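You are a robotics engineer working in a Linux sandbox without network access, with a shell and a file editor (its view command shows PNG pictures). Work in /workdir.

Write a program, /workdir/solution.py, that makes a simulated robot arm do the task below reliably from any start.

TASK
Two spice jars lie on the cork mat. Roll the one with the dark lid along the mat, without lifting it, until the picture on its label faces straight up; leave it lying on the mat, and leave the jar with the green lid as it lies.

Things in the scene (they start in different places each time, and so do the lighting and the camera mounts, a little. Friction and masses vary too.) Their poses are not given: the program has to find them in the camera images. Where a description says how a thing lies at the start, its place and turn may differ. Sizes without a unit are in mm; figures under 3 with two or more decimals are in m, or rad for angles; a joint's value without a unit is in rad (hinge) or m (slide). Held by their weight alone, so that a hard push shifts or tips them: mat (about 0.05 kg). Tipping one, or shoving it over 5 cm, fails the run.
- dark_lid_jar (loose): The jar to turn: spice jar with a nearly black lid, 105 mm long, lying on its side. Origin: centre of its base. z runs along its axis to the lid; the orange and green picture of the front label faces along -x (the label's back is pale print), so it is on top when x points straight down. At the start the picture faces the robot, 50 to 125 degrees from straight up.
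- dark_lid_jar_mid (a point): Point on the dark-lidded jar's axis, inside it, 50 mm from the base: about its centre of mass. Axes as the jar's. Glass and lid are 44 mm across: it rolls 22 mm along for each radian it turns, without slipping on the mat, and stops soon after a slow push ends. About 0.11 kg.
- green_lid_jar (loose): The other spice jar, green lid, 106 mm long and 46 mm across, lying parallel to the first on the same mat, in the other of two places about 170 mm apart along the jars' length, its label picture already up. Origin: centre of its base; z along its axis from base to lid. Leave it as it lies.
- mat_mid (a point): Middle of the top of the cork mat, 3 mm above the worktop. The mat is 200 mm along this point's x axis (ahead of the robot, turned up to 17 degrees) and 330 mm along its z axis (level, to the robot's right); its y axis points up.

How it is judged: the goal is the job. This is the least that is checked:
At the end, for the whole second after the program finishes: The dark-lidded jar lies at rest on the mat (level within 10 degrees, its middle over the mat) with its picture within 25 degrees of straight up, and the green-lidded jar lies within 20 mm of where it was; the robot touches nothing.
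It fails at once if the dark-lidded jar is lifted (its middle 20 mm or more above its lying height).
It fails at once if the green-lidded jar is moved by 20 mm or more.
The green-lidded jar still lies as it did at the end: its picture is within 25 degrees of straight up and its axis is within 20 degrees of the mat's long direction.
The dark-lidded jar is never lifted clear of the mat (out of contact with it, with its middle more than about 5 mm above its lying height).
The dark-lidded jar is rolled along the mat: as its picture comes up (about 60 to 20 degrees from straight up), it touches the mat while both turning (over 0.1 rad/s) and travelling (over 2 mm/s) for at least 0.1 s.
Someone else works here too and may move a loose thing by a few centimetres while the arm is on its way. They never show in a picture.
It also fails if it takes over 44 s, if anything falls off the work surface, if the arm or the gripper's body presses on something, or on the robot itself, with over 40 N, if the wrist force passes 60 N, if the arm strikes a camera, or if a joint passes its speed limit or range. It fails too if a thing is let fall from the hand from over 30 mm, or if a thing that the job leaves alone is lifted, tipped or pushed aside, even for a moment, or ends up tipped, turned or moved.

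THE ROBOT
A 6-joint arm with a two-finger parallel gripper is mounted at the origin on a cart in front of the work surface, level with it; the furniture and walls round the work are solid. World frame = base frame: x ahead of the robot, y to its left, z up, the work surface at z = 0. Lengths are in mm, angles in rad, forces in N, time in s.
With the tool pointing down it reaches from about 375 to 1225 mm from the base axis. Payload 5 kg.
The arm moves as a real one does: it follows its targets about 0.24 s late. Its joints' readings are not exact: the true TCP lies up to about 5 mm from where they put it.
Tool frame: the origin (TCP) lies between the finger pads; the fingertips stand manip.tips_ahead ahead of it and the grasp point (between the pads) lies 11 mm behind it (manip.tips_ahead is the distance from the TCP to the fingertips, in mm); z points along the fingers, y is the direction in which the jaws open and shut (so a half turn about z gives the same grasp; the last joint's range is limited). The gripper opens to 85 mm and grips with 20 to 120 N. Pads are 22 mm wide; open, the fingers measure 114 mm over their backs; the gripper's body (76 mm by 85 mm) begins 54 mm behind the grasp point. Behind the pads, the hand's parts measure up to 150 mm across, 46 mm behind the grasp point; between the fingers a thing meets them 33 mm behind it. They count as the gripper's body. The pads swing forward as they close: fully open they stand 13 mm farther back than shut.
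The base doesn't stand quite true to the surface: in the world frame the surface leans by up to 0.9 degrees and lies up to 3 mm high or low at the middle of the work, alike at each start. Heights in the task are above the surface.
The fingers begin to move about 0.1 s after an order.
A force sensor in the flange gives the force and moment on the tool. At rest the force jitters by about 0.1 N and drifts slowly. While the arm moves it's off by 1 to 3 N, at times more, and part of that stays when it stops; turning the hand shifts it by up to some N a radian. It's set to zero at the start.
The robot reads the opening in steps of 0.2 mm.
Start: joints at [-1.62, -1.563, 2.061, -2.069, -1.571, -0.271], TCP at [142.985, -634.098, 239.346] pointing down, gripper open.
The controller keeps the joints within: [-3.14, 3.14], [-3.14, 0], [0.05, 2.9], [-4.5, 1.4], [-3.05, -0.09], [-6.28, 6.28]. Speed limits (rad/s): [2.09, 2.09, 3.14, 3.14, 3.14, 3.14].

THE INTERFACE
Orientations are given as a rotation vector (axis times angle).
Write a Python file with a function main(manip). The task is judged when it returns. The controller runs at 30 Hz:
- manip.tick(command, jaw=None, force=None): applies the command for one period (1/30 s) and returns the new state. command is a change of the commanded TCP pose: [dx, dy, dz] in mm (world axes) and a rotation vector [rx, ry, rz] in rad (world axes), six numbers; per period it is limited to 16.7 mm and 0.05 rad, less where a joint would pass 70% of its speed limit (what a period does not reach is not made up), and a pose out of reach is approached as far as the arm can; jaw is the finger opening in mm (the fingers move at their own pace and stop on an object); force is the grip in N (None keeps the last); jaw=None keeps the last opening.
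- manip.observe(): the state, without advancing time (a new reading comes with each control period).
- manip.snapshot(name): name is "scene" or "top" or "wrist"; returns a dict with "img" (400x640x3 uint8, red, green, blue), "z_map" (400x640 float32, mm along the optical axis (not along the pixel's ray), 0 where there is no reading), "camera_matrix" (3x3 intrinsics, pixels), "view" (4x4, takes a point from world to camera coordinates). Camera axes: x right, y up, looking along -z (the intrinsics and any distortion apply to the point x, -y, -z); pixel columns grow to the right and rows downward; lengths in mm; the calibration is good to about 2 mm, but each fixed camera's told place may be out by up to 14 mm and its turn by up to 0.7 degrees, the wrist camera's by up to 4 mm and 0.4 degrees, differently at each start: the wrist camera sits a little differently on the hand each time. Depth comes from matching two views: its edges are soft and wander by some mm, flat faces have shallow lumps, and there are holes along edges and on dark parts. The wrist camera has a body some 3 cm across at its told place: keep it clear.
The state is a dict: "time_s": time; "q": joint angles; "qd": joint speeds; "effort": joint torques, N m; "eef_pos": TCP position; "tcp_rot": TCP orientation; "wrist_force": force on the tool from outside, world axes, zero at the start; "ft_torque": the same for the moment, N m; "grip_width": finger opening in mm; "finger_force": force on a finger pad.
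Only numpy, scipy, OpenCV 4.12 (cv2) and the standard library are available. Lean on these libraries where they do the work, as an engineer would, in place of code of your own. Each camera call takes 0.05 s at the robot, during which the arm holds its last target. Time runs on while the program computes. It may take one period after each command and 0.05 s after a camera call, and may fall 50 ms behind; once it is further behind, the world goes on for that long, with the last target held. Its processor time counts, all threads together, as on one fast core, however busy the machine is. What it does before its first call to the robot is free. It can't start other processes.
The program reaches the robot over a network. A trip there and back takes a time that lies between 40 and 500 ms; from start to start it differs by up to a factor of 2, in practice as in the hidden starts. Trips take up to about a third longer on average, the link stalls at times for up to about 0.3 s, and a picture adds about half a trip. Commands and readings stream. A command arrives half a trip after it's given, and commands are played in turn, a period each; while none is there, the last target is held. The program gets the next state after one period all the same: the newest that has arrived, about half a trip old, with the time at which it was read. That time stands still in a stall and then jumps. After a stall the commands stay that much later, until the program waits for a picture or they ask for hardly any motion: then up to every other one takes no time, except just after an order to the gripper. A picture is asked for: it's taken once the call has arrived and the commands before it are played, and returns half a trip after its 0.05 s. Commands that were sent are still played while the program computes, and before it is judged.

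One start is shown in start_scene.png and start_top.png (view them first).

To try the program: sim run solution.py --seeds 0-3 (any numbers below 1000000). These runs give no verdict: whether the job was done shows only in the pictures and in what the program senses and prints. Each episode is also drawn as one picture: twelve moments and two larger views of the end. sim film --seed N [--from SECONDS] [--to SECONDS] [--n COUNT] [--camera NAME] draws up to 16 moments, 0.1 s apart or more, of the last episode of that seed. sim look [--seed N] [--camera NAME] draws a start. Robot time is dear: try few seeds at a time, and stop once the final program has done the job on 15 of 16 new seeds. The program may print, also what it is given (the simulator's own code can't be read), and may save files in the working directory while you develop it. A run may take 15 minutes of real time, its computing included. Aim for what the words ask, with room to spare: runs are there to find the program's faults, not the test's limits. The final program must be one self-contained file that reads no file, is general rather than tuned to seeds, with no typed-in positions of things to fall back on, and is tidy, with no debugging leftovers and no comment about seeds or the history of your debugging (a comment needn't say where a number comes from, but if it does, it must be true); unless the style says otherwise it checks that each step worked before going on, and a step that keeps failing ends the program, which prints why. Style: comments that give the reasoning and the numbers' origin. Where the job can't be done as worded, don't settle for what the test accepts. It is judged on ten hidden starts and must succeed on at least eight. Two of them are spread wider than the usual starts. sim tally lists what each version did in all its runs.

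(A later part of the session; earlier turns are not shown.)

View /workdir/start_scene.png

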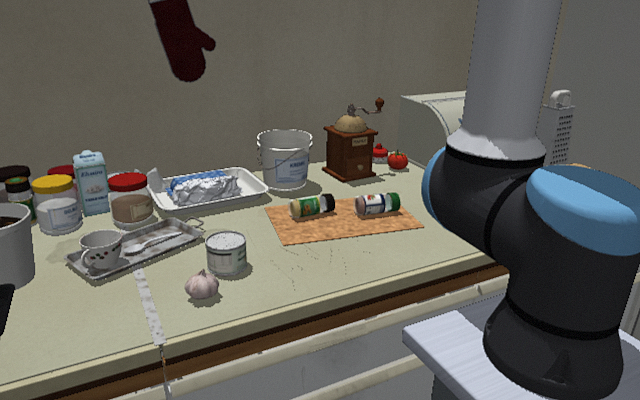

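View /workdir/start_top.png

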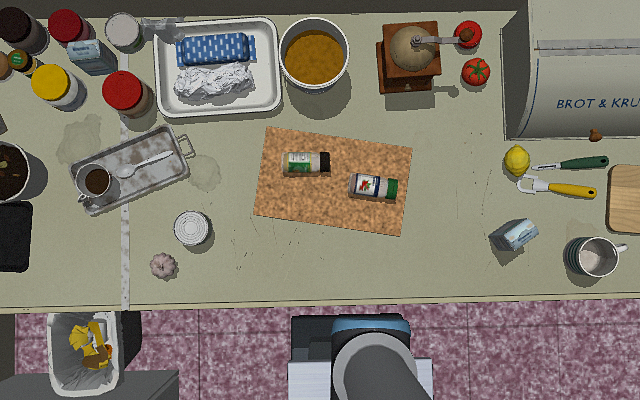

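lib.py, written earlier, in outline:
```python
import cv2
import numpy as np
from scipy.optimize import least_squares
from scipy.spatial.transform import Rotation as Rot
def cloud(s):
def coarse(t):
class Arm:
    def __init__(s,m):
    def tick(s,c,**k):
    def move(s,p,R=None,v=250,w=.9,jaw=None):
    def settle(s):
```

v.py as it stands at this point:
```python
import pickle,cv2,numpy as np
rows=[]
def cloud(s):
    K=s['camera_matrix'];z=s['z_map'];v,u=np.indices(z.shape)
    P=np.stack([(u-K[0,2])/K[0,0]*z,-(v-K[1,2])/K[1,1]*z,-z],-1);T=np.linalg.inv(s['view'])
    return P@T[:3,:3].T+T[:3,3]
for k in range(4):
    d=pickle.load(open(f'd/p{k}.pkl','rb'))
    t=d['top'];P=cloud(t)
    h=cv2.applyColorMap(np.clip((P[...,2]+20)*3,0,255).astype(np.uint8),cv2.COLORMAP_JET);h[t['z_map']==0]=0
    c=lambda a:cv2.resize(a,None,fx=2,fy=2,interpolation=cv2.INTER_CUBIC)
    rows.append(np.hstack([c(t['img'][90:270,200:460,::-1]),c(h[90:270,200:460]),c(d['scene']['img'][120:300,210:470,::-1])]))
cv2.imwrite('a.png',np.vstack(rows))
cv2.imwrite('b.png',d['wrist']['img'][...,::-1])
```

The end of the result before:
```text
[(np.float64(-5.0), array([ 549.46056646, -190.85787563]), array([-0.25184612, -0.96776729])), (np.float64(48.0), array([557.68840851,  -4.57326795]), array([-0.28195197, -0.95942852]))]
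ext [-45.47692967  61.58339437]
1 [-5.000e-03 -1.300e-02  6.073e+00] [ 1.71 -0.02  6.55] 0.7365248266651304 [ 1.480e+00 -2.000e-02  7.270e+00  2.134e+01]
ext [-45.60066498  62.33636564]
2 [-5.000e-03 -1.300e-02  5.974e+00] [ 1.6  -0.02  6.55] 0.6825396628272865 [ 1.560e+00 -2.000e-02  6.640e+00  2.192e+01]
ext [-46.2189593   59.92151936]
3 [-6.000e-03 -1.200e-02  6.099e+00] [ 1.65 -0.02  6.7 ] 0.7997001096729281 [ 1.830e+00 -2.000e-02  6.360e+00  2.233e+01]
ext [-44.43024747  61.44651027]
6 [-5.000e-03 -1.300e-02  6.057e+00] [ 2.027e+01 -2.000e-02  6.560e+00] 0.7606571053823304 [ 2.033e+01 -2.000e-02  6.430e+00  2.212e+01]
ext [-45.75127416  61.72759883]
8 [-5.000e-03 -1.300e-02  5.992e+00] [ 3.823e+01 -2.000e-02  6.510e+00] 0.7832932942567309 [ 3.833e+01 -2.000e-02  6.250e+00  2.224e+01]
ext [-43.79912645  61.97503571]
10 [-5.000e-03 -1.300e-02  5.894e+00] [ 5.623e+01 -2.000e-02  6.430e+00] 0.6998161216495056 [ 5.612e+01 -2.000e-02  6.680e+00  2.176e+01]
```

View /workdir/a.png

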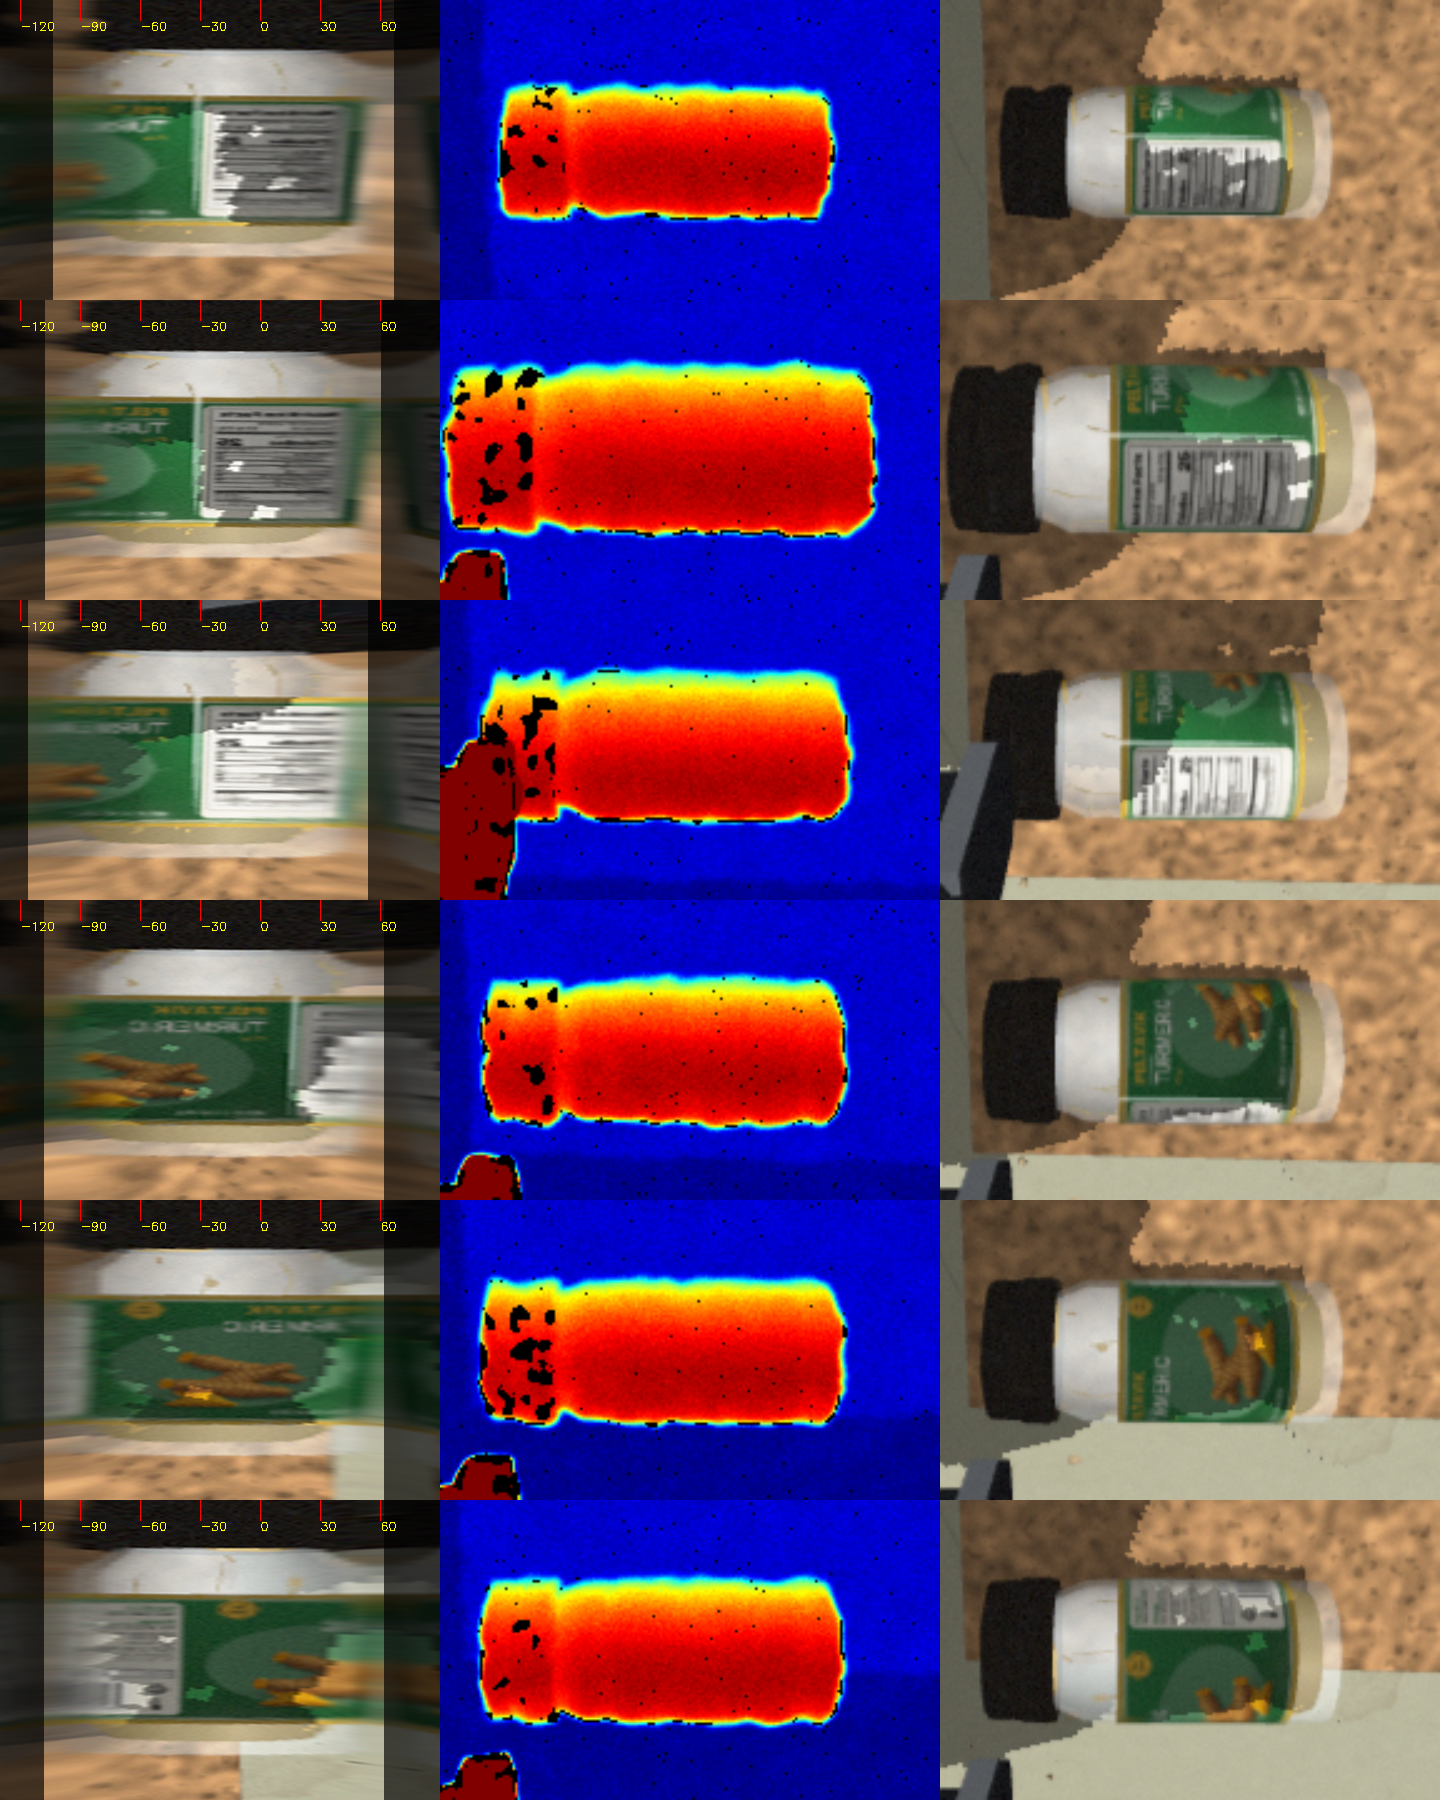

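```bash
cd /workdir; time sim look --seed 10 --camera top; for s in $(seq 11 33); do sim look --seed $s --camera top >/dev/null; done; ls pics; python3 -c "
import cv2,glob
fs=sorted(glob.glob('pics/look*'));print(cv2.imread(fs[0]).shape)
ims=[cv2.resize(cv2.imread(f)[50:280,190:540],None,fx=1.3,fy=1.3,interpolation=cv2.INTER_CUBIC) for f in fs]
for i,f in zip(ims,fs):cv2.putText(i,f[5:],(5,290),0,.5,(0,0,255))
import numpy as np
cv2.imwrite('a.png',np.vstack([np.hstack(ims[i:i+4]) for i in range(0,24,4)]))"
```

View /workdir/a.png

```text
picture: /workdir/pics/look_1.png
film_5_1.png
film_6_0.png
look_1.png
look_10.png
look_11.png
look_12.png
look_13.png
look_14.png
look_15.png
look_16.png
look_17.png
look_18.png
look_19.png
look_2.png
look_20.png
look_21.png
look_22.png
look_23.png
look_24.png
look_3.png
look_4.png
look_5.png
look_6.png
look_7.png
look_8.png
look_9.png
(400, 640, 3)

real	0m4.758s
user	0m0.031s
sys	0m0.004s
```

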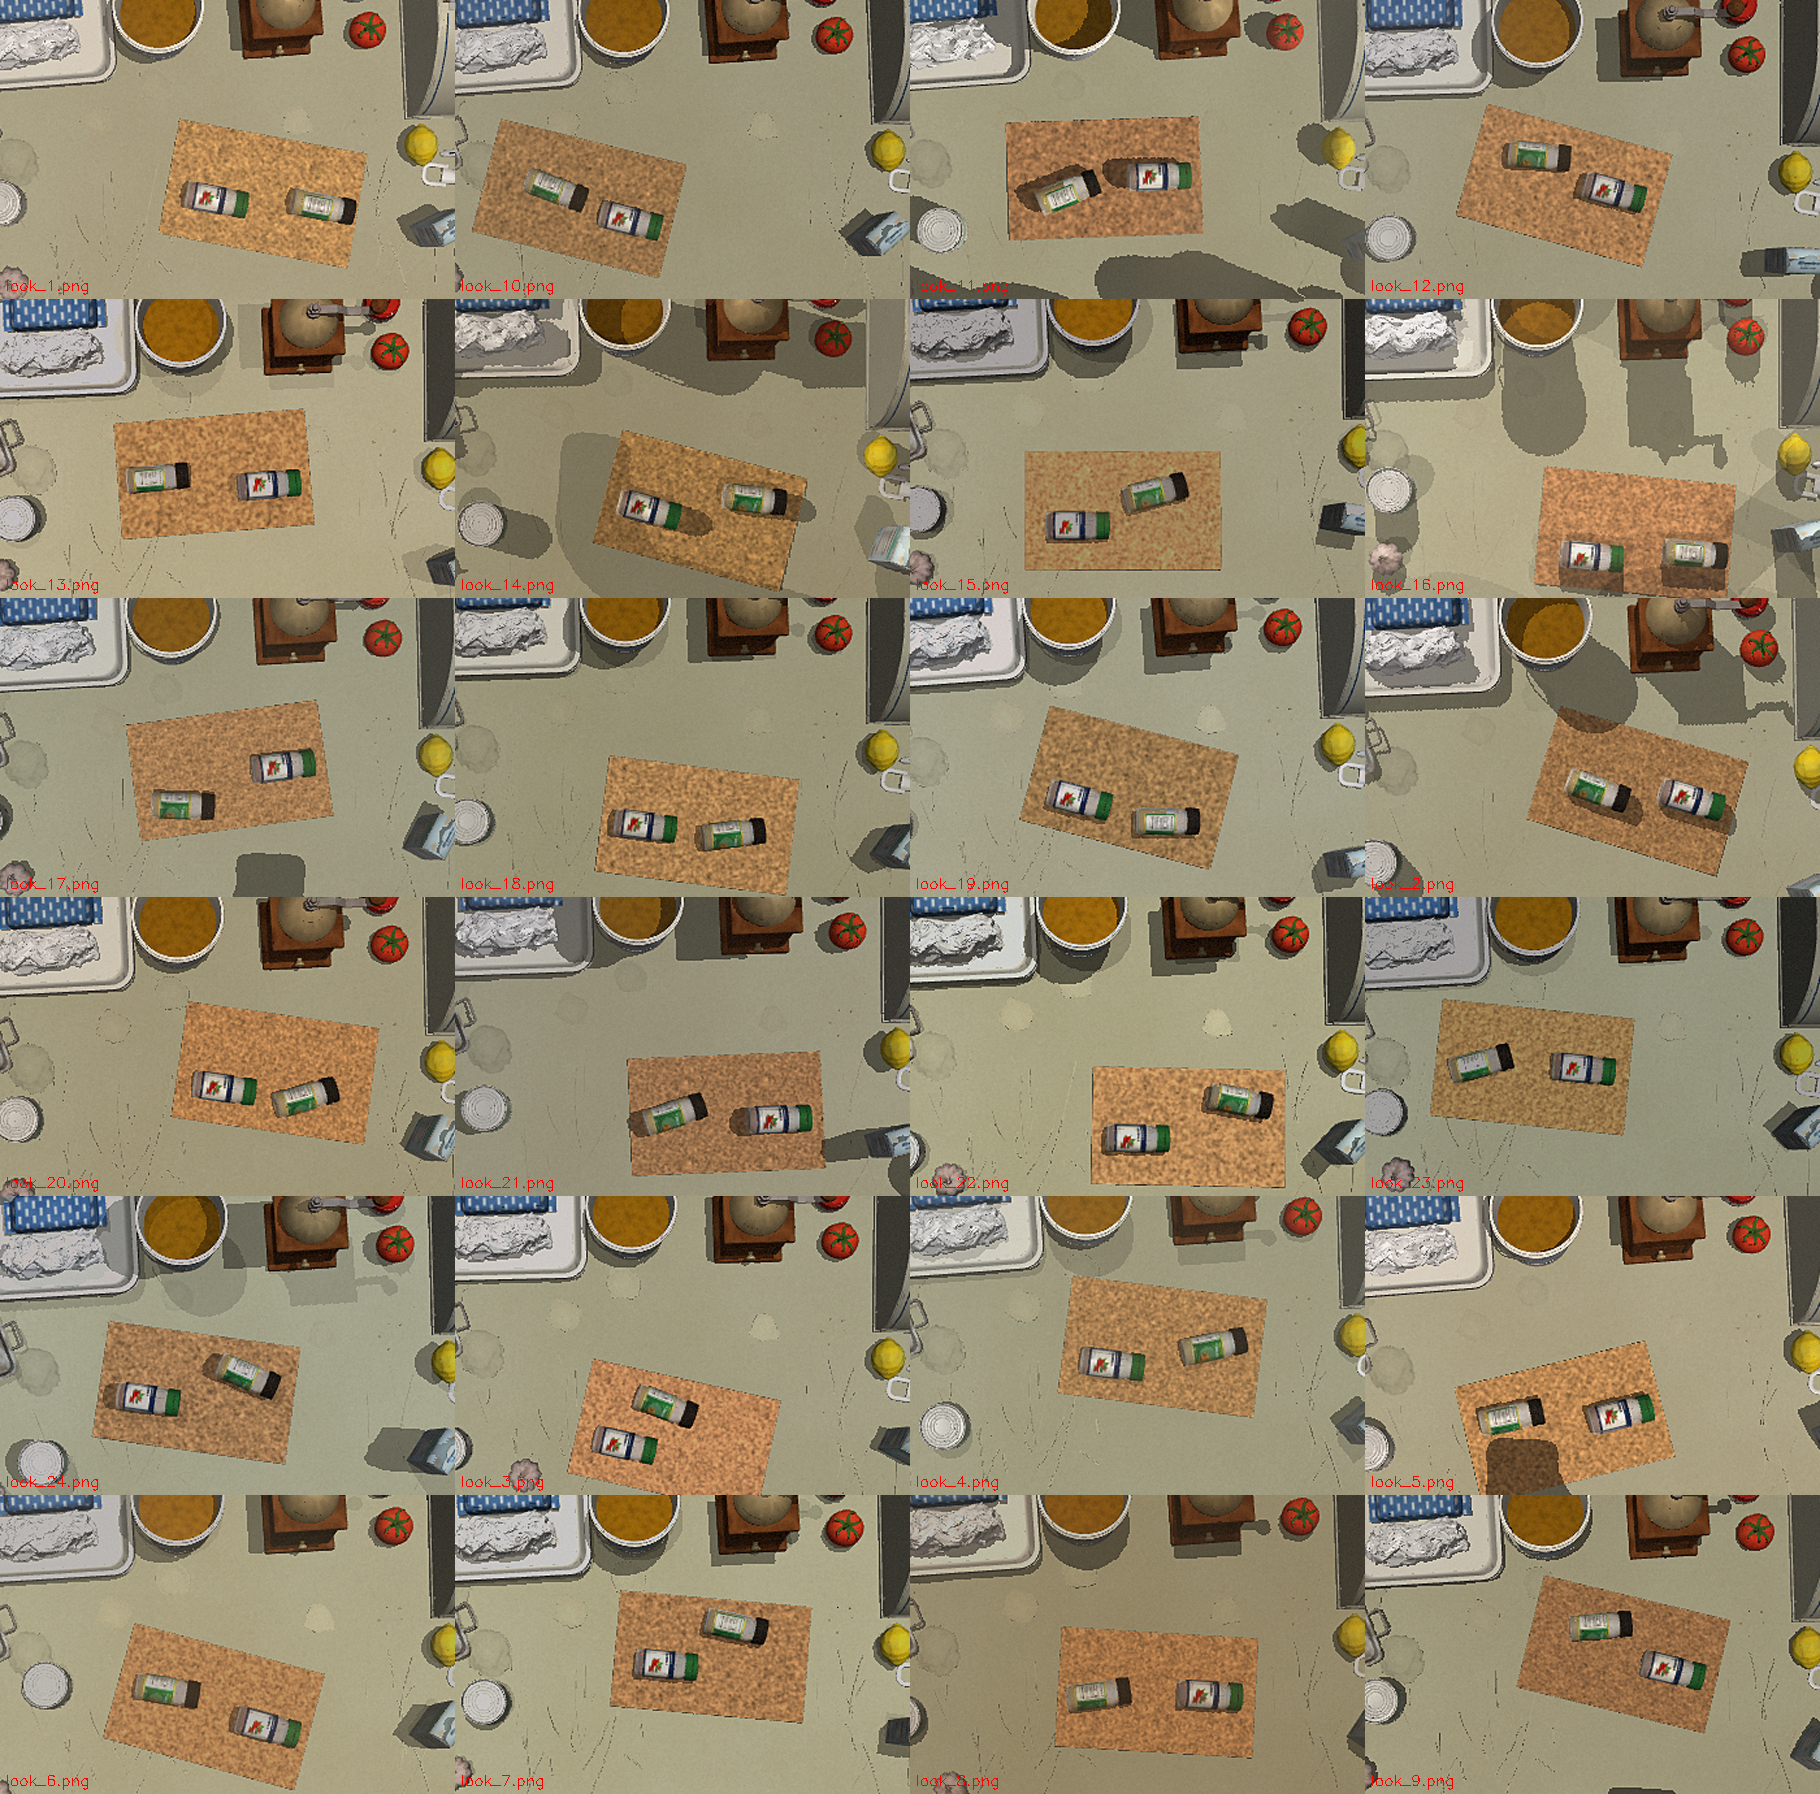

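```bash
cd /workdir; cat > v5.py <<'E'
from lib import *
import pickle
sh=pickle.load(open('d/w549.pkl','rb'))
for k in (1,4):
    s=sh[k];P=cloud(s);st=s['st'];R=Rot.from_rotvec(st['tcp_rot']).as_matrix()
    T=(P-st['eef_pos'])@R;m=(s['z_map']>0)&(s['img'].max(-1)<(130))&(T[...,2]<9)&(abs(T[...,0])<40)&(abs(T[...,1])<85)
    m=cv2.erode(m.astype('u1'),np.ones((5,5)))>0
    T=T[m];print(st['grip_width'],st['q'].round(2))
    for z in range(10,-90,-8):
        t=T[(T[:,2]<z)&(T[:,2]>z-8)]
        if len(t)>10:print(z,len(t),np.percentile(t[:,0],[2,98]).round(),np.percentile(t[:,1],[1,99]).round())
E
python3 v5.py
```

```text
85.428 [-0.64 -1.58  2.27 -2.26 -1.57  2.76]
-6 80 [-2. 10.] [-45.  49.]
-14 311 [-7. 10.] [-52.  55.]
-22 533 [-9. 10.] [-53.  55.]
-30 594 [-8. 10.] [-53.  56.]
-38 941 [-9. 10.] [-50.  53.]
-46 930 [ 4. 12.] [-66.  70.]
-54 3687 [-6. 12.] [-68.  73.]
-62 2351 [ 3. 16.] [-69.  73.]
-70 1915 [ 9. 16.] [-69.  65.]
50.08500000000001 [-0.68 -1.45  2.46 -2.58 -1.57  2.72]
10 136 [-36. -35.] [-19.  31.]
2 842 [-36.  10.] [-32.  32.]
-6 1209 [-38.  10.] [-34.  33.]
-14 803 [-39.  10.] [-33.  39.]
-22 582 [-10.  10.] [-33.  35.]
-30 681 [-10.  11.] [-43.  47.]
-38 922 [-7. 13.] [-52.  54.]
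-46 3611 [-10.  12.] [-54.  57.]
-54 1491 [-10.  16.] [-55.  60.]
-62 2868 [ 5. 16.] [-58.  62.]
-70 2181 [ 9. 16.] [-58.  61.]
```

```bash
cd /workdir; cat > solution.py <<'E'
"""Roll the dark-lidded spice jar along the cork mat until its picture faces up.

The top camera finds the mat and the jar roughly. From then on the wrist camera
measures the jar's axis, the angle of its picture and the mat's edges. The hand,
pointing down with the jaws partly open along the jar, pushes it slowly with the
sides of both fingers: two contacts keep the jar straight, and as nothing pinches
it, it cannot be lifted or pressed. The jar turns one radian per radius it travels,
so the picture's angle gives the length of the push. The first push stops a little
short, and the look after it shows what is left and how far the camera is off.

Lengths are in mm and angles in rad. "Height" is measured from the top of the mat.
"""
from dataclasses import dataclass
from itertools import product

import cv2
import numpy as np
from scipy.optimize import least_squares
from scipy.spatial.transform import Rotation

cv2.setNumThreads(1)  # all threads' time is charged, so more of them gain nothing

UP = np.array([0.0, 0.0, 1.0])
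RATE = 30             # control periods per second

# Sizes given in the task.
RADIUS, LENGTH, BASE_TO_MID = 22.0, 105.0, 50.0
MAT_HALF = np.array([100.0, 165.0])
PAD_HALF = 11.0
JAW_OPEN = 85.0

# The label, measured on unwrapped wrist pictures. Bands are distances from the jar's
# base. Angles run from the picture's centre, positive towards UP x (base to lid).
LABEL_BAND, PICTURE_BAND, WHITE_BAND = (20, 60), (27, 45), (69, 77)
GREEN_PANEL = np.radians([-72, 79])
ORANGE_PATCH = np.radians([-36, 33])

# Pushing.
TIP_HEIGHT = 16.0     # below the axis (22) and clear of the mat, with the camera 4 mm off
TIPS_BACK = 2.0       # half-open tips stand about this much behind shut ones
PUSH_SPEED = 30.0     # peak; slow enough that the jar stops when the fingers do
STOP_SHORT = 5.0      # first push only: covers the wrist camera's 4 mm and 0.4 degrees
EDGE_WANTED, EDGE_LEAST = 10.0, 5.0    # from the jar's middle to the mat's edge
CLEAR_WANTED, CLEAR_LEAST = 12.0, 3.0  # from the hand or the jar to anything else
GOOD_ANGLE = np.radians(6)             # about twice the error of the angle reading
FORCE_LIMIT = 15.0    # N; rolling takes about 1 N and motion upsets the sensor by 3 N
MAX_PUSHES = 4
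LAST_PUSH_TIME = 33.0  # s; a push and the look after it must fit in the 44 s allowed

# TCP heights. The tallest things on the worktop stand about 210 mm high.
TRAVEL_HEIGHT, SURVEY_HEIGHT, LOOK_HEIGHT = 270.0, 160.0, 90.0


class Failure(Exception):
    """A step did not work; the message says why."""


class Bump(Failure):
    """The hand met more force than rolling a jar explains."""


def left_of(v):
    """A level vector turned by 90 degrees about the vertical."""
    return np.array([-v[1], v[0]])


def heading(angle):
    return np.array([np.cos(angle), np.sin(angle)])


# ---------------------------------------------------------------- perception

@dataclass
class Mat:
    centre: np.ndarray
    yaw: float
    plane: np.ndarray  # its top is z = plane . (x, y, 1)

    def local(self, xy):
        x_axis = heading(self.yaw)
        return (xy - self.centre) @ np.c_[x_axis, left_of(x_axis)]

    def world(self, local):
        x_axis = heading(self.yaw)
        return self.centre + local @ np.c_[x_axis, left_of(x_axis)].T

    def margin(self, xy):
        """Distance to the nearest edge, positive on the mat."""
        return (MAT_HALF - np.abs(self.local(xy))).min(axis=-1)

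    def z(self, xy):
        return xy @ self.plane[:2] + self.plane[2]

    def above(self, xy, height):
        return np.r_[xy, self.z(xy) + height]


@dataclass
class Jar:
    mid: np.ndarray    # xy of the centre of mass
    axis: np.ndarray   # level unit vector from base to lid
    height: float      # of the axis

    @property
    def across(self):
        """Rolling this way increases the picture's angle."""
        return left_of(self.axis)

    @property
    def away(self):
        """The rolling direction that leads away from the robot."""
        return self.across * np.sign(self.across[0])


class View:
    """A snapshot with a world point for each pixel."""

    def __init__(self, shot):
        self.img, self.K, self.to_camera = shot["img"], shot["camera_matrix"], shot["view"]
        depth = shot["z_map"]
        v, u = np.indices(depth.shape, dtype=np.float32)
        (fx, _, cx), (_, fy, cy) = self.K[:2].astype(np.float32)
        in_camera = np.dstack([(u - cx) / fx * depth, (cy - v) / fy * depth, -depth])
        to_world = np.linalg.inv(self.to_camera)
        points = cv2.transform(in_camera.astype(np.float32), to_world[:3])
        self.eye, self.xy, self.z = to_world[:3, 3], points[..., :2], points[..., 2]
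        self.valid = depth > 0
        self.colour = cv2.GaussianBlur(self.img.astype(np.float32), (0, 0), 1.0) + 1
        # Red over green tells cork from worktop, and hardly changes in shadow.
        self.redness = np.log(self.colour[..., 0] / self.colour[..., 1])

    def mask_hand(self, tcp):
        """Drop the fingers, and the soft depth edge round them, from a wrist view."""
        near = np.linalg.norm(self.xy - tcp[:2].astype(np.float32), axis=-1) < 85
        self.valid &= ~grow(self.valid & near & (self.z > tcp[2] - 15), 6)

    def sample(self, points):
        """Colours at a 2-D grid of world points."""
        c = points @ self.to_camera[:3, :3].T + self.to_camera[:3, 3]
        u = self.K[0, 2] - self.K[0, 0] * c[..., 0] / c[..., 2]
        v = self.K[1, 2] + self.K[1, 1] * c[..., 1] / c[..., 2]
        return cv2.remap(self.img, u.astype(np.float32), v.astype(np.float32),
                         cv2.INTER_LINEAR) + 1.0


def grow(mask, pixels):
    return cv2.dilate(mask.astype(np.uint8), np.ones((2 * pixels + 1,) * 2, np.uint8)) > 0


def blobs(mask, min_pixels):
    """The connected parts of a mask that are large enough, as masks."""
    count, labels, stats, _ = cv2.connectedComponentsWithStats(mask.astype(np.uint8))
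    return [labels == i for i in range(1, count) if stats[i, cv2.CC_STAT_AREA] >= min_pixels]


def thin(values, count):
    return values[::max(1, len(values) // count)]


def fit_plane(view, mask):
    xy, z = thin(view.xy[mask], 1500), thin(view.z[mask], 1500)
    design = np.c_[xy, np.ones(len(z))]
    return least_squares(lambda p: design @ p - z, [0, 0, float(np.median(z))],
                         jac=lambda p: design, loss="soft_l1", x_scale="jac").x


def find_mat(view):
    """Top view: the reddish patch at worktop level that has the mat's size."""
    level = view.valid & (np.abs(view.z) < 40)  # the camera's told height may be well out
    worktop = np.median(view.redness[level])
    # Cork is about 0.3 redder than the worktop.
    for patch in blobs(level & (view.redness > worktop + 0.14), 3000):
        flat = patch & (np.abs(view.z - np.median(view.z[patch])) < 10)
        centre, size, degrees = cv2.minAreaRect(view.xy[flat])
        if np.abs(np.sort(size) - 2 * MAT_HALF).max() < 35:
            yaw = np.radians(degrees + (90 if size[0] > size[1] else 0))
            return Mat(np.array(centre), yaw, fit_plane(view, flat))
    raise Failure("the mat is not in the top picture")


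def refine_mat(view, mat):
    """Wrist view: fit the mat's top, then its rectangle to the cork's visible border."""
    level = view.valid & (np.abs(view.z - mat.z(view.xy)) < 14)
    around = level & (mat.margin(view.xy) > -60)
    if around.sum() < 5000:
        raise Failure("the mat is not in the wrist picture")
    redness = np.clip(view.redness * 250 + 75, 0, 255).astype(np.uint8)
    split, _ = cv2.threshold(redness[around], 0, 255, cv2.THRESH_OTSU)
    cork, worktop = around & (redness > split), around & (redness <= split)
    plane = fit_plane(view, cork)
    # Where a thing hides the cork, its outline is not the mat's edge.
    raised = view.valid & (view.z - Mat(mat.centre, mat.yaw, plane).z(view.xy) > 8)
    worktop = cv2.morphologyEx(worktop.astype(np.uint8), cv2.MORPH_OPEN, np.ones((5, 5)))
    border = thin(view.xy[cork & grow(worktop, 1) & ~grow(raised, 8)], 600)
    if len(border) < 100:
        raise Failure("the mat's edge is not in the wrist picture")
    before = np.r_[mat.centre, mat.yaw]

    def residuals(p):  # the weak prior holds whatever the visible edges leave free
        return np.r_[Mat(p[:2], p[2], plane).margin(border), (p - before) * [0.05, 0.05, 5]]

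    pose = least_squares(residuals, before, loss="soft_l1", x_scale=[1, 1, 0.01]).x
    return Mat(pose[:2], pose[2], plane)


def find_jar(view, mat):
    """The jar-high blob on the mat with most near-black pixels: (rough pose, pixels).

    The dark lid is told from the green lid and the navy print by having no hue.
    """
    height, margin = view.z - mat.z(view.xy), mat.margin(view.xy)
    cork_red = np.percentile(view.colour[view.valid & (margin > 0)][:, 0], 75)
    red, green, blue = cv2.split(view.colour)
    brightest = np.maximum(np.maximum(red, green), blue)
    black = (brightest < 0.3 * cork_red) & (np.maximum(green, blue) < 1.15 * red + 2)
    # Only the upper halves: the soft depth edges of two close jars do not join there.
    upper = view.valid & (height > 25) & (height < 60) & (margin > -35)
    pixel = np.linalg.norm(view.eye - mat.above(mat.centre, 0)) / view.K[0, 0]
    found = blobs(upper, 1200 / pixel ** 2)  # a jar covers about 4000 square mm
    blob = max(found, key=lambda b: (b & black).sum(), default=None)
    if blob is None or (blob & black).sum() < 0.03 * blob.sum():
        raise Failure("no jar with a dark lid is on the mat")
    xy = view.xy[blob].astype(float)
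    centre = xy.mean(axis=0)
    axis = np.linalg.eigh(np.cov(xy.T))[1][:, 1]
    axis *= np.sign((np.median(view.xy[blob & black], axis=0) - centre) @ axis)
    return Jar(centre, axis, RADIUS), blob


def fit_jar(view, mat, rough, blob):
    """Wrist view: fit a cylinder to the glass. The base end gives the place along the
    axis, because the lid end has holes in its depth."""
    xy = view.xy[blob] - rough.mid
    along, across = xy @ rough.axis, xy @ rough.across
    height = view.z[blob] - mat.z(view.xy[blob])
    base, end = np.percentile(along, [0.5, 99.5])
    glass = (along > base + 8) & (along < base + 68)  # between heel and shoulder
    s, t, h = thin(np.c_[along, across, height][glass], 1000).T
    fit = least_squares(lambda p: np.hypot(t - p[0] - p[1] * s, h - p[2]) - RADIUS,
                        [0, 0, RADIUS], loss="soft_l1", x_scale=[1, 0.02, 1])
    offset, slope, axis_height = fit.x
    if (np.median(np.abs(fit.fun)) > 2 or abs(axis_height - RADIUS) > 6
            or not 0.7 * LENGTH < end - base < 1.2 * LENGTH):
        raise Failure("what the wrist camera sees is not the shape of the lying jar")
    axis = rough.axis + slope * rough.across
    mid = rough.mid + offset * rough.across + (base + BASE_TO_MID) * axis
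    return Jar(mid, axis / np.linalg.norm(axis), axis_height)


def picture_angle(view, mat, jar):
    """The picture's angle from straight up, positive towards jar.across.

    The side facing the camera is unwrapped and its pixels are classed by colour ratios,
    which survive the hand's shadow. The label's layout is then slid round to match.
    """
    mid = mat.above(jar.mid, jar.height)
    axis, across = np.r_[jar.axis, jar.axis @ mat.plane[:2]], np.r_[jar.across, 0]
    facing = np.arctan2((view.eye - mid) @ across, (view.eye - mid) @ UP)
    angles = facing + np.radians(np.arange(-62, 63))  # beyond that it is too oblique
    ring = RADIUS * (np.outer(np.cos(angles), UP) + np.outer(np.sin(angles), across))

    def band(limits):
        along = np.arange(*limits) - BASE_TO_MID
        return view.sample(mid + along[:, None, None] * axis + ring)

    white = np.median(band(WHITE_BAND), axis=(0, 1))  # the pale shoulder: the light's tint

    def redness(limits):
        colour = band(limits) / white
        return np.log(colour[..., 0] / colour[..., 1])

    coloured = (np.abs(redness(LABEL_BAND)) > 0.15).mean(axis=0)
    orange = np.minimum((redness(PICTURE_BAND) > 0.2).mean(axis=0) / 0.4, 1)
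    guesses = np.radians(np.arange(-180, 180))
    on_label = (angles - guesses[:, None] + np.pi) % (2 * np.pi) - np.pi

    def mismatch(seen, span):
        return (seen - ((on_label > span[0]) & (on_label < span[1]))) ** 2

    cost = np.average(mismatch(coloured, GREEN_PANEL) + 0.5 * mismatch(orange, ORANGE_PATCH),
                      axis=1, weights=np.cos(angles - facing))
    if cost.min() > 0.15:
        raise Failure("the label does not look as expected")
    return guesses[np.argmin(cost)]


def standing_things(view, mat, keep):
    """(x, y, height) of the kept pixels that stand out of the depth noise."""
    height = view.z - mat.z(view.xy)
    keep = cv2.erode((keep & view.valid & (height > 14)).astype(np.uint8), np.ones((3, 3))) > 0
    return np.c_[view.xy[keep], height[keep]]


class Scene:
    """What is known of the mat, the jar, its picture and the things around them."""

    def __init__(self, manip):
        self.manip = manip
        view = View(manip.snapshot("top"))
        self.mat = find_mat(view)
        self.jar, _ = find_jar(view, self.mat)
        self.angle = None
        # Clutter is kept relative to the mat, so that the wrist camera's better fix on
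        # the mat also removes the top camera's error from it.
        margin = self.mat.margin(view.xy)
        self.clutter = standing_things(view, self.mat, (margin < -15) & (margin > -200))
        self.clutter[:, :2] = self.mat.local(self.clutter[:, :2])
        self.on_mat = []

    def look(self, tcp):
        view = View(self.manip.snapshot("wrist"))
        view.mask_hand(tcp)
        self.mat = refine_mat(view, self.mat)
        self.jar = fit_jar(view, self.mat, *find_jar(view, self.mat))
        self.angle = picture_angle(view, self.mat, self.jar)
        xy = view.xy - self.jar.mid
        on_jar = (np.abs(xy @ self.jar.axis) < 62) & (np.abs(xy @ self.jar.across) < 36)
        others = standing_things(view, self.mat, ~on_jar & (self.mat.margin(view.xy) > -15))
        # The view before this one fills in what the fingers hide now.
        self.on_mat = self.on_mat[-1:] + [thin(others, 2000)]

    def obstacles(self):
        clutter = np.c_[self.mat.world(self.clutter[:, :2]), self.clutter[:, 2]]
        points = np.vstack([clutter, *self.on_mat])
        return points[np.linalg.norm(points[:, :2] - self.jar.mid, axis=1) < 250]


# ------------------------------------------------------------------ planning

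@dataclass
class Push:
    direction: np.ndarray
    distance: float    # how far the jar is to roll
    jaw: float
    start: np.ndarray  # xy of the TCP before and after
    end: np.ndarray
    clearance: float


def swept_clearance(points, start, direction, distance, boxes):
    """Least distance from the points to boxes that move from start along direction.

    A box is (half size along the motion, half size across it, height of its bottom).
    It has no top, since the hand comes straight down and leaves straight up.
    """
    xy = points[:, :2] - start
    along = np.abs(xy @ direction - distance / 2) - distance / 2
    across = np.abs(xy @ left_of(direction))
    gaps = [np.c_[along - deep, across - wide, bottom - points[:, 2]]
            for deep, wide, bottom in boxes]
    return np.linalg.norm(np.maximum(np.vstack(gaps), 0), axis=1).min(initial=np.inf)


def hand_boxes(jaw):
    """Fingers and links as seen in the wrist depth; body and camera from the task."""
    return [(12, jaw / 2 + 14, TIP_HEIGHT),
            (17, jaw / 2 + 37, TIP_HEIGHT + 35),
            (38, jaw / 2 + 37, TIP_HEIGHT + 68),
            (105, 45, TIP_HEIGHT + 120)]


def place_hand(jar, obstacles, direction, distance, bias):
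    """The first hand placing with ample clearance, failing that the roomiest one.

    The preferred 38 mm opening puts both pads on the full-width glass, either side of
    the centre of mass. Narrower or shifted placings get past a close neighbour.
    """
    pushes = []
    for jaw, shift, gap in product((38, 22, 10), (-2, 6, -10, 14, -18), (12, 8)):
        if abs(shift) > jaw / 2 + 7:  # the centre of mass must stay within the pads
            continue
        touch = jar.mid + shift * jar.axis - (RADIUS + PAD_HALF) * direction - bias * jar.away
        start = touch - gap * direction
        clearance = swept_clearance(obstacles, start, direction, gap + distance, hand_boxes(jaw))
        pushes.append(Push(direction, distance, jaw, start, touch + distance * direction,
                           clearance))
        if clearance >= CLEAR_WANTED:
            break
    return max(pushes, key=lambda push: push.clearance)


def plan_push(scene, bias, stop_short):
    """Roll the short way round if there is room, else the long way, else as far as fits."""
    jar, obstacles = scene.jar, scene.obstacles()
    direction, needed = -np.sign(scene.angle) * jar.across, abs(scene.angle) * RADIUS
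    options = [(direction, needed, EDGE_WANTED)]
    if needed > 10:  # a whole turn back is no way to mend a small error
        options.append((-direction, 2 * np.pi * RADIUS - needed, EDGE_WANTED))
    options += [(direction, d, EDGE_LEAST) for d in np.arange(needed, 1.5, -1.0)]
    for direction, distance, edge in options:
        if scene.mat.margin(jar.mid + distance * direction) < edge:
            continue
        centre = jar.mid + (LENGTH / 2 - BASE_TO_MID) * jar.axis
        if swept_clearance(obstacles, centre + RADIUS / 2 * direction, direction, distance,
                           [(RADIUS / 2, LENGTH / 2, 0)]) < CLEAR_LEAST:
            continue
        push = place_hand(jar, obstacles, direction,
                          max(distance - stop_short, distance / 2), bias)
        if push.clearance >= CLEAR_LEAST:
            return push
    raise Failure("there is no room on the mat to roll the jar any further")


# -------------------------------------------------------------------- motion

class Arm:
    """Smooth moves with the tool pointing down, as a position and a turn about z."""

    def __init__(self, manip):
        self.manip = manip
        self.state = manip.observe()
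        self.pos = np.array(self.state["eef_pos"])
        self.rot = Rotation.from_rotvec(self.state["tcp_rot"])

    def follow(self, path, rot, seconds, jaw=None, guarded=False):
        """Play path(0..1), easing in and out (the peak speed is 1.5 times the mean)."""
        u = np.linspace(0, 1, max(8, int(seconds * RATE)) + 1)
        u = u * u * (3 - 2 * u)
        turn = (rot * self.rot.inv()).as_rotvec()
        rest_force = np.array(self.state["wrist_force"])
        for before, after in zip(u, u[1:]):
            target, step_turn = path(after), turn * (after - before)
            self.state = self.manip.tick(np.r_[target - self.pos, step_turn], jaw=jaw)
            self.pos, self.rot = target, Rotation.from_rotvec(step_turn) * self.rot
            if guarded and np.linalg.norm(self.state["wrist_force"] - rest_force) > FORCE_LIMIT:
                raise Bump("the hand met something")

    def move(self, target, rot=None, speed=220.0, **options):
        rot = self.rot if rot is None else rot
        start = self.pos
        seconds = 1.5 * max(np.linalg.norm(target - start) / speed,
                            (rot * self.rot.inv()).magnitude() / 0.9)
        self.follow(lambda u: start + u * (target - start), rot, seconds, **options)

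    def swing(self, target, rot):
        """Go round the base in an arc: a straight line could cut inside the reach.

        3.2 s keeps the last joint, which makes up to 240 degrees, under its 70% limit.
        """
        a, b = (np.array([np.hypot(*p[:2]), np.arctan2(p[1], p[0]), p[2]])
                for p in (self.pos, target))

        def path(u):
            radius, bearing, z = a + u * (b - a)
            return np.r_[radius * heading(bearing), z]

        self.follow(path, rot, 3.2)

    def settle(self):
        """Wait for the arm to arrive; make up once for motion the controller dropped."""
        for _ in range(2):
            for _ in range(2 * RATE):  # covers the arm's lag, the slowest link and a stall
                self.state = self.manip.tick(np.zeros(6))
                miss = self.pos - self.state["eef_pos"]
                twist = (self.rot * Rotation.from_rotvec(self.state["tcp_rot"]).inv()).as_rotvec()
                if np.linalg.norm(miss) < 1.0 and np.linalg.norm(twist) < 0.01:
                    return
            target, rot = self.pos, self.rot
            self.pos, self.rot = target - miss, Rotation.from_rotvec(self.state["tcp_rot"])
            self.move(target, rot, guarded=True)
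        raise Failure("the arm does not reach its target")


def hand_rotation(jar):
    """Fingers down, jaws along the jar, and the camera (on the tool's +x side) towards
    the robot, where it faces the picture and is clear of the tall things behind the mat."""
    x_axis = -np.r_[jar.away, 0]
    return Rotation.from_matrix(np.c_[x_axis, np.cross(-UP, x_axis), -UP])


def look_from(arm, scene, height):
    """Measure the jar from above, where it shows clear of the open fingers."""
    jar = scene.jar
    arm.move(scene.mat.above(jar.mid - 10 * jar.away, height), hand_rotation(jar), jaw=JAW_OPEN)
    arm.settle()
    scene.look(arm.pos)


def measure(arm, scene):
    """Look from low down, just before acting, since someone may have moved the jar.

    A look counts only if the jar lay where the hand was aimed; a look that fails is
    repeated from higher up, which shows more of the mat.
    """
    problem = "the jar keeps moving"
    for _ in range(3):
        expected = scene.jar.mid
        try:
            look_from(arm, scene, LOOK_HEIGHT)
            if np.linalg.norm(scene.jar.mid - expected) < 12:
                return
        except Failure as failure:
            problem = str(failure)
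            look_from(arm, scene, SURVEY_HEIGHT)
    raise Failure(problem)


def execute(arm, scene, push):
    """Come down beside the jar, push, draw back so as not to brush it, and rise."""
    mat = scene.mat
    height = TIP_HEIGHT + arm.manip.tips_ahead - TIPS_BACK
    arm.move(mat.above(push.start, LOOK_HEIGHT), hand_rotation(scene.jar), speed=120, jaw=push.jaw)
    try:
        arm.move(mat.above(push.start, height), speed=90, guarded=True)
        arm.settle()
        if abs(arm.state["grip_width"] - push.jaw) > 4:
            raise Bump("the fingers did not close to their pushing width")
        arm.move(mat.above(push.end, height), speed=PUSH_SPEED, guarded=True)
        arm.settle()
        arm.move(mat.above(push.end - 7 * push.direction, height), speed=30)
    finally:
        arm.move(mat.above(arm.pos[:2], LOOK_HEIGHT), speed=160)


def roll_picture_up(manip):
    arm, scene = Arm(manip), Scene(manip)
    # The top camera's height is too uncertain here; the worktop is near z = 0.
    scene.mat.plane = np.zeros(3)
    arm.swing(scene.mat.above(scene.jar.mid, TRAVEL_HEIGHT), hand_rotation(scene.jar))
    look_from(arm, scene, SURVEY_HEIGHT)
    measure(arm, scene)

    bias, stop_short = 0.0, STOP_SHORT  # bias: how much too far away the camera puts things
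    for _ in range(MAX_PUSHES):
        if abs(scene.angle) <= GOOD_ANGLE or arm.state["time_s"] > LAST_PUSH_TIME:
            break
        push = plan_push(scene, bias, stop_short)
        print(f"picture at {np.degrees(scene.angle):.0f} degrees: rolling {push.distance:.0f} mm")
        try:
            execute(arm, scene, push)
        except Bump as bump:
            print(f"{bump}: looking again")
            measure(arm, scene)
            continue
        planned = scene.jar.mid = scene.jar.mid + push.distance * push.direction
        measure(arm, scene)
        miss = (scene.jar.mid - planned) @ scene.jar.away
        if abs(bias + miss) < 8:  # more than that is not the camera: the jar was moved
            bias, stop_short = bias + miss, 0.0

    margin = scene.mat.margin(scene.jar.mid)
    result = (f"the picture is {np.degrees(scene.angle):.0f} degrees from straight up, "
              f"the jar's middle {margin:.0f} mm inside the mat's edge")
    if abs(scene.angle) > GOOD_ANGLE or margin < 0:
        raise Failure(f"out of time or tries: {result}")
    print(f"done: {result}")


def main(manip):
    try:
        roll_picture_up(manip)
    except Failure as failure:
        print(f"stopped: {failure}")
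E
cat > off.py <<'E'
import pickle,time,glob,numpy as np,solution as S
class M:
    def __init__(s,sh):s.sh=sh;s.k=0
    def snapshot(s,n):return s.sh[s.k]
for k in range(4):
    sc=S.Scene(M([pickle.load(open(f'd/p{k}.pkl','rb'))['top']]));print(sc.mat,sc.jar,len(sc.clutter))
sh=pickle.load(open('d/w549.pkl','rb'));m=M(sh);t=time.process_time();sc=S.Scene(m);print(time.process_time()-t,sc.mat);sc.mat.plane=np.zeros(3)
for k in (1,2,3,6,8,10):
    m.k=k;t=time.process_time();sc.look(sh[k]['st']['eef_pos']);print(k,round(time.process_time()-t,2),sc.mat.centre,sc.mat.yaw,sc.jar,np.degrees(sc.angle),sc.mat.margin(sc.jar.mid))
    t=time.process_time();print('   ',S.plan_push(sc,0,5),time.process_time()-t)
E
OMP_NUM_THREADS=1 python3 off.py
```

```text
Mat(centre=array([ 600.78985596, -134.32574463]), yaw=np.float64(0.05031310094286028), plane=array([-1.31953392e-02, -7.62886837e-03,  2.46741043e+01])) Jar(mid=array([ 578.28086553, -193.01507861]), axis=array([-0.12019696, -0.99275006]), height=22.0) 22082
Mat(centre=array([525.46295166, -14.20307922]), yaw=np.float64(2.8953979250399087), plane=array([ 1.05224838e-02, -3.76837695e-03,  1.39749287e+01])) Jar(mid=array([511.37311164, -95.07909799]), axis=array([ 0.14452776, -0.98950075]), height=22.0) 16059
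Mat(centre=array([588.68084717, 135.06591797]), yaw=np.float64(0.26991505497078644), plane=array([-0.01099024, -0.00885151,  0.92090024])) Jar(mid=array([658.65739109,  79.76003859]), axis=array([ 0.23847432, -0.9711488 ]), height=22.0) 13794
Mat(centre=array([550.99212646, -89.41578674]), yaw=np.float64(2.8396736760749817), plane=array([-6.33038785e-03, -6.82209498e-03,  2.58745275e+01])) Jar(mid=array([ 549.63413091, -190.45423615]), axis=array([-0.25501712, -0.96693654]), height=22.0) 17700
0.12255917900000002 Mat(centre=array([550.99212646, -89.41578674]), yaw=np.float64(2.8396736760749817), plane=array([-6.33038785e-03, -6.82209498e-03,  2.58745275e+01]))
1 0.21 [549.10640811 -94.56335965] 2.8543142642921486 Jar(mid=array([ 549.39873168, -197.50388375]), axis=array([-0.26507241, -0.96422851]), height=np.float64(22.653723293148794)) -108.0 66.36095303435226
    Push(direction=array([ 0.96422851, -0.26507241]), distance=np.float64(36.46902302738527), jaw=38, start=array([ 506.53859361, -183.64716826]), end=array([ 553.2738074 , -196.49496903]), clearance=np.float64(69.5788089067636)) 0.005713534000000076
2 0.17 [549.20980721 -94.22312977] 2.8545047761672926 Jar(mid=array([ 549.6385607 , -196.52537752]), axis=array([-0.26197968, -0.96507339]), height=np.float64(22.752194887663187)) -108.0 67.0061295462558
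    Push(direction=array([ 0.96507339, -0.26197968]), distance=np.float64(36.46902302738527), jaw=38, start=array([ 506.73421753, -182.80614513]), end=array([ 553.51038187, -195.50404428]), clearance=np.float64(68.36115528408371)) 0.006475420999999981
3 0.17 [549.34815099 -94.33523098] 2.8535974772563657 Jar(mid=array([ 549.73732764, -196.3487656 ]), axis=array([-0.2654115 , -0.96413523]), height=np.float64(22.65025917034706)) -109.0 67.29840707595238
    Push(direction=array([ 0.96413523, -0.2654115 ]), distance=np.float64(36.85299546282402), jaw=38, start=array([ 506.88206544, -182.47697761]), end=array([ 553.9829593 , -195.44312445]), clearance=np.float64(68.00601595235364)) 0.006016911000000125
6 0.18 [549.16317361 -94.57017718] 2.8540925419023395 Jar(mid=array([ 567.49539023, -201.88227829]), axis=array([-0.27007677, -0.96283879]), height=np.float64(22.803104427237376)) -61.0 51.9912437874449
    Push(direction=array([ 0.96283879, -0.27007677]), distance=np.float64(18.422318561763902), jaw=38, start=array([ 524.70779813, -187.80314614]), end=array([ 553.99958658, -196.01950762]), clearance=np.float64(67.90259989221292)) 0.006572248000000336
8 0.18 [548.83995441 -94.58211364] 2.852955352957711 Jar(mid=array([ 584.77603938, -206.7297084 ]), axis=array([-0.26422737, -0.96446042]), height=np.float64(22.816303609110285)) -14.0 33.628113146717496
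    Push(direction=array([ 0.96446042, -0.26422737]), distance=np.float64(2.6878070480712677), jaw=38, start=array([ 541.90377537, -192.9105558 ]), end=array([ 556.06958388, -196.79147647]), clearance=np.float64(69.30782123723738)) 0.007280096999999763
10 0.17 [548.75986051 -94.59998738] 2.852755371599406 Jar(mid=array([ 602.22402467, -211.54003985]), axis=array([-0.26146987, -0.96521164]), height=np.float64(22.831846719997532)) 32.0 15.441596072085929
    Push(direction=array([-0.96521164,  0.26146987]), distance=np.float64(7.287117934040079), jaw=38, start=array([ 646.18148812, -221.3757608 ]), end=array([ 627.56533743, -216.33276055]), clearance=np.float64(39.98253420411169)) 0.007616201999999905
```

```bash
cd /workdir; cat > dbg_tail.py <<'E'

import pickle as _pk
_look=Scene.look; _plan=plan_push; _main=main; _shots=[]
def _l(self,tcp):
    try:_look(self,tcp)
    except Failure as f:print('  lookfail',f);raise
    st=self.manip.observe()
    print(f"  t={st['time_s']:.1f} jar={self.jar.mid.round(1)} yaw={np.degrees(np.arctan2(*self.jar.away[::-1])):.1f} h={self.jar.height:.1f} ang={np.degrees(self.angle):.0f} edge={self.mat.margin(self.jar.mid):.1f} mat={self.mat.centre.round(1)} q3={st['q'][2]:.2f}")
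Scene.look=_l
def plan_push(sc,b,s):
    p=_plan(sc,b,s);print(f"  plan dir={p.direction.round(2)} jaw={p.jaw} shift={(p.start-sc.jar.mid)@sc.jar.axis:.0f} clear={p.clearance:.1f} bias={b:.1f}");return p
_init=Scene.__init__
def _i(self,m):
    _init(self,m);print('  top jar-mat',(self.jar.mid-self.mat.centre).round(), 'jar',self.jar.mid.round())
Scene.__init__=_i
class _M:
    def __init__(s,m):s.m=m;s.tips_ahead=m.tips_ahead;s.tick=m.tick;s.observe=m.observe
    def snapshot(s,n):
        r=s.m.snapshot(n);r=dict(r);r['st']=s.m.observe();_shots.append(r);return r
def main(manip):
    try:_main(_M(manip))
    finally:
        n=f"d/r{int(_shots[0]['view'][0,3]*1000)%100000}.pkl";print('  saved',n);_pk.dump(_shots,open(n,'wb'))
E
cat solution.py dbg_tail.py > dbg.py; sim run dbg.py --seeds 1,12,16,25
```

```text
seed 1: ran (9.92 s, 0.26 s of it while the program computed)
  peaks (forces smoothed over 0.04 s; joint_speed as a share of its limit): {'wrist_N': 1.09, 'joint_speed': 0.45}
  printed:
      top jar-mat [ 70. -55.] jar [659.  80.]
      t=5.2 jar=[671.4  60.6] yaw=15.2 h=22.8 ang=-83 edge=45.9 mat=[601.1 111.6] q3=2.13
      lookfail the label does not look as expected
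      lookfail the label does not look as expected
    stopped: the label does not look as expected
      saved d/r677.pkl
seed 12: ran (18.56 s, 0.33 s of it while the program computed)
  peaks (forces smoothed over 0.04 s; joint_speed as a share of its limit): {'wrist_N': 1.67, 'joint_speed': 0.5}
  printed:
      top jar-mat [51. 20.] jar [490.  33.]
      t=5.1 jar=[489.7  18.6] yaw=-18.3 h=22.6 ang=-61 edge=53.6 mat=[438.4  -1.6] q3=2.42
      t=6.4 jar=[489.7  18.8] yaw=-18.7 h=22.5 ang=-61 edge=53.5 mat=[438.4  -0.9] q3=2.49
      plan dir=[ 0.95 -0.32] jaw=38 shift=6 clear=5.2 bias=0.0
    picture at -61 degrees: rolling 18 mm
      t=11.9 jar=[505.3  14. ] yaw=-18.9 h=22.5 ang=-19 edge=37.1 mat=[438.3  -1. ] q3=2.46
      plan dir=[ 0.95 -0.32] jaw=38 shift=-2 clear=19.4 bias=-2.1
    picture at -19 degrees: rolling 7 mm
      t=17.2 jar=[512.4  11.7] yaw=-18.6 h=22.5 ang=-2 edge=29.6 mat=[438.2  -1. ] q3=2.45
    done: the picture is -2 degrees from straight up, the jar's middle 30 mm inside the mat's edge
      saved d/r76583.pkl
seed 16: ran (6.43 s, 0.22 s of it while the program computed)
  peaks (forces smoothed over 0.04 s; joint_speed as a share of its limit): {'wrist_N': 0.96, 'joint_speed': 0.47}
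  printed:
      top jar-mat [ 47. -38.] jar [603. -94.]
      lookfail the label does not look as expected
    stopped: the label does not look as expected
      saved d/r82425.pkl
seed 25: ran (20.38 s, 0.34 s of it while the program computed)
  peaks (forces smoothed over 0.04 s; joint_speed as a share of its limit): {'wrist_N': 1.12, 'joint_speed': 0.39}
  printed:
      top jar-mat [-32. -96.] jar [ 400. -192.]
      t=5.1 jar=[ 409.7 -188.9] yaw=-3.8 h=22.4 ang=-112 edge=70.1 mat=[440.9 -96.3] q3=2.49
      t=6.6 jar=[ 410.3 -189.9] yaw=-3.4 h=22.6 ang=-112 edge=68.5 mat=[441.8 -95.6] q3=2.55
      plan dir=[ 1.   -0.06] jaw=38 shift=-2 clear=52.1 bias=0.0
    picture at -112 degrees: rolling 38 mm
      t=13.6 jar=[ 448.9 -193.3] yaw=-3.0 h=22.4 ang=-14 edge=68.0 mat=[441.8 -95.4] q3=2.49
      plan dir=[ 1.   -0.05] jaw=38 shift=-2 clear=60.8 bias=0.7
    picture at -14 degrees: rolling 5 mm
      t=19.0 jar=[ 454.4 -192.4] yaw=-3.1 h=22.5 ang=1 edge=69.2 mat=[441.7 -95.3] q3=2.48
    done: the picture is 1 degrees from straight up, the jar's middle 69 mm inside the mat's edge
      saved d/r55188.pkl
seed 1 drawn, picture: /workdir/pics/film_10_1.png
seed 12 drawn, picture: /workdir/pics/film_10_12.png
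seed 16 drawn, picture: /workdir/pics/film_10_16.png
seed 25 drawn, picture: /workdir/pics/film_10_25.png
4 run
```

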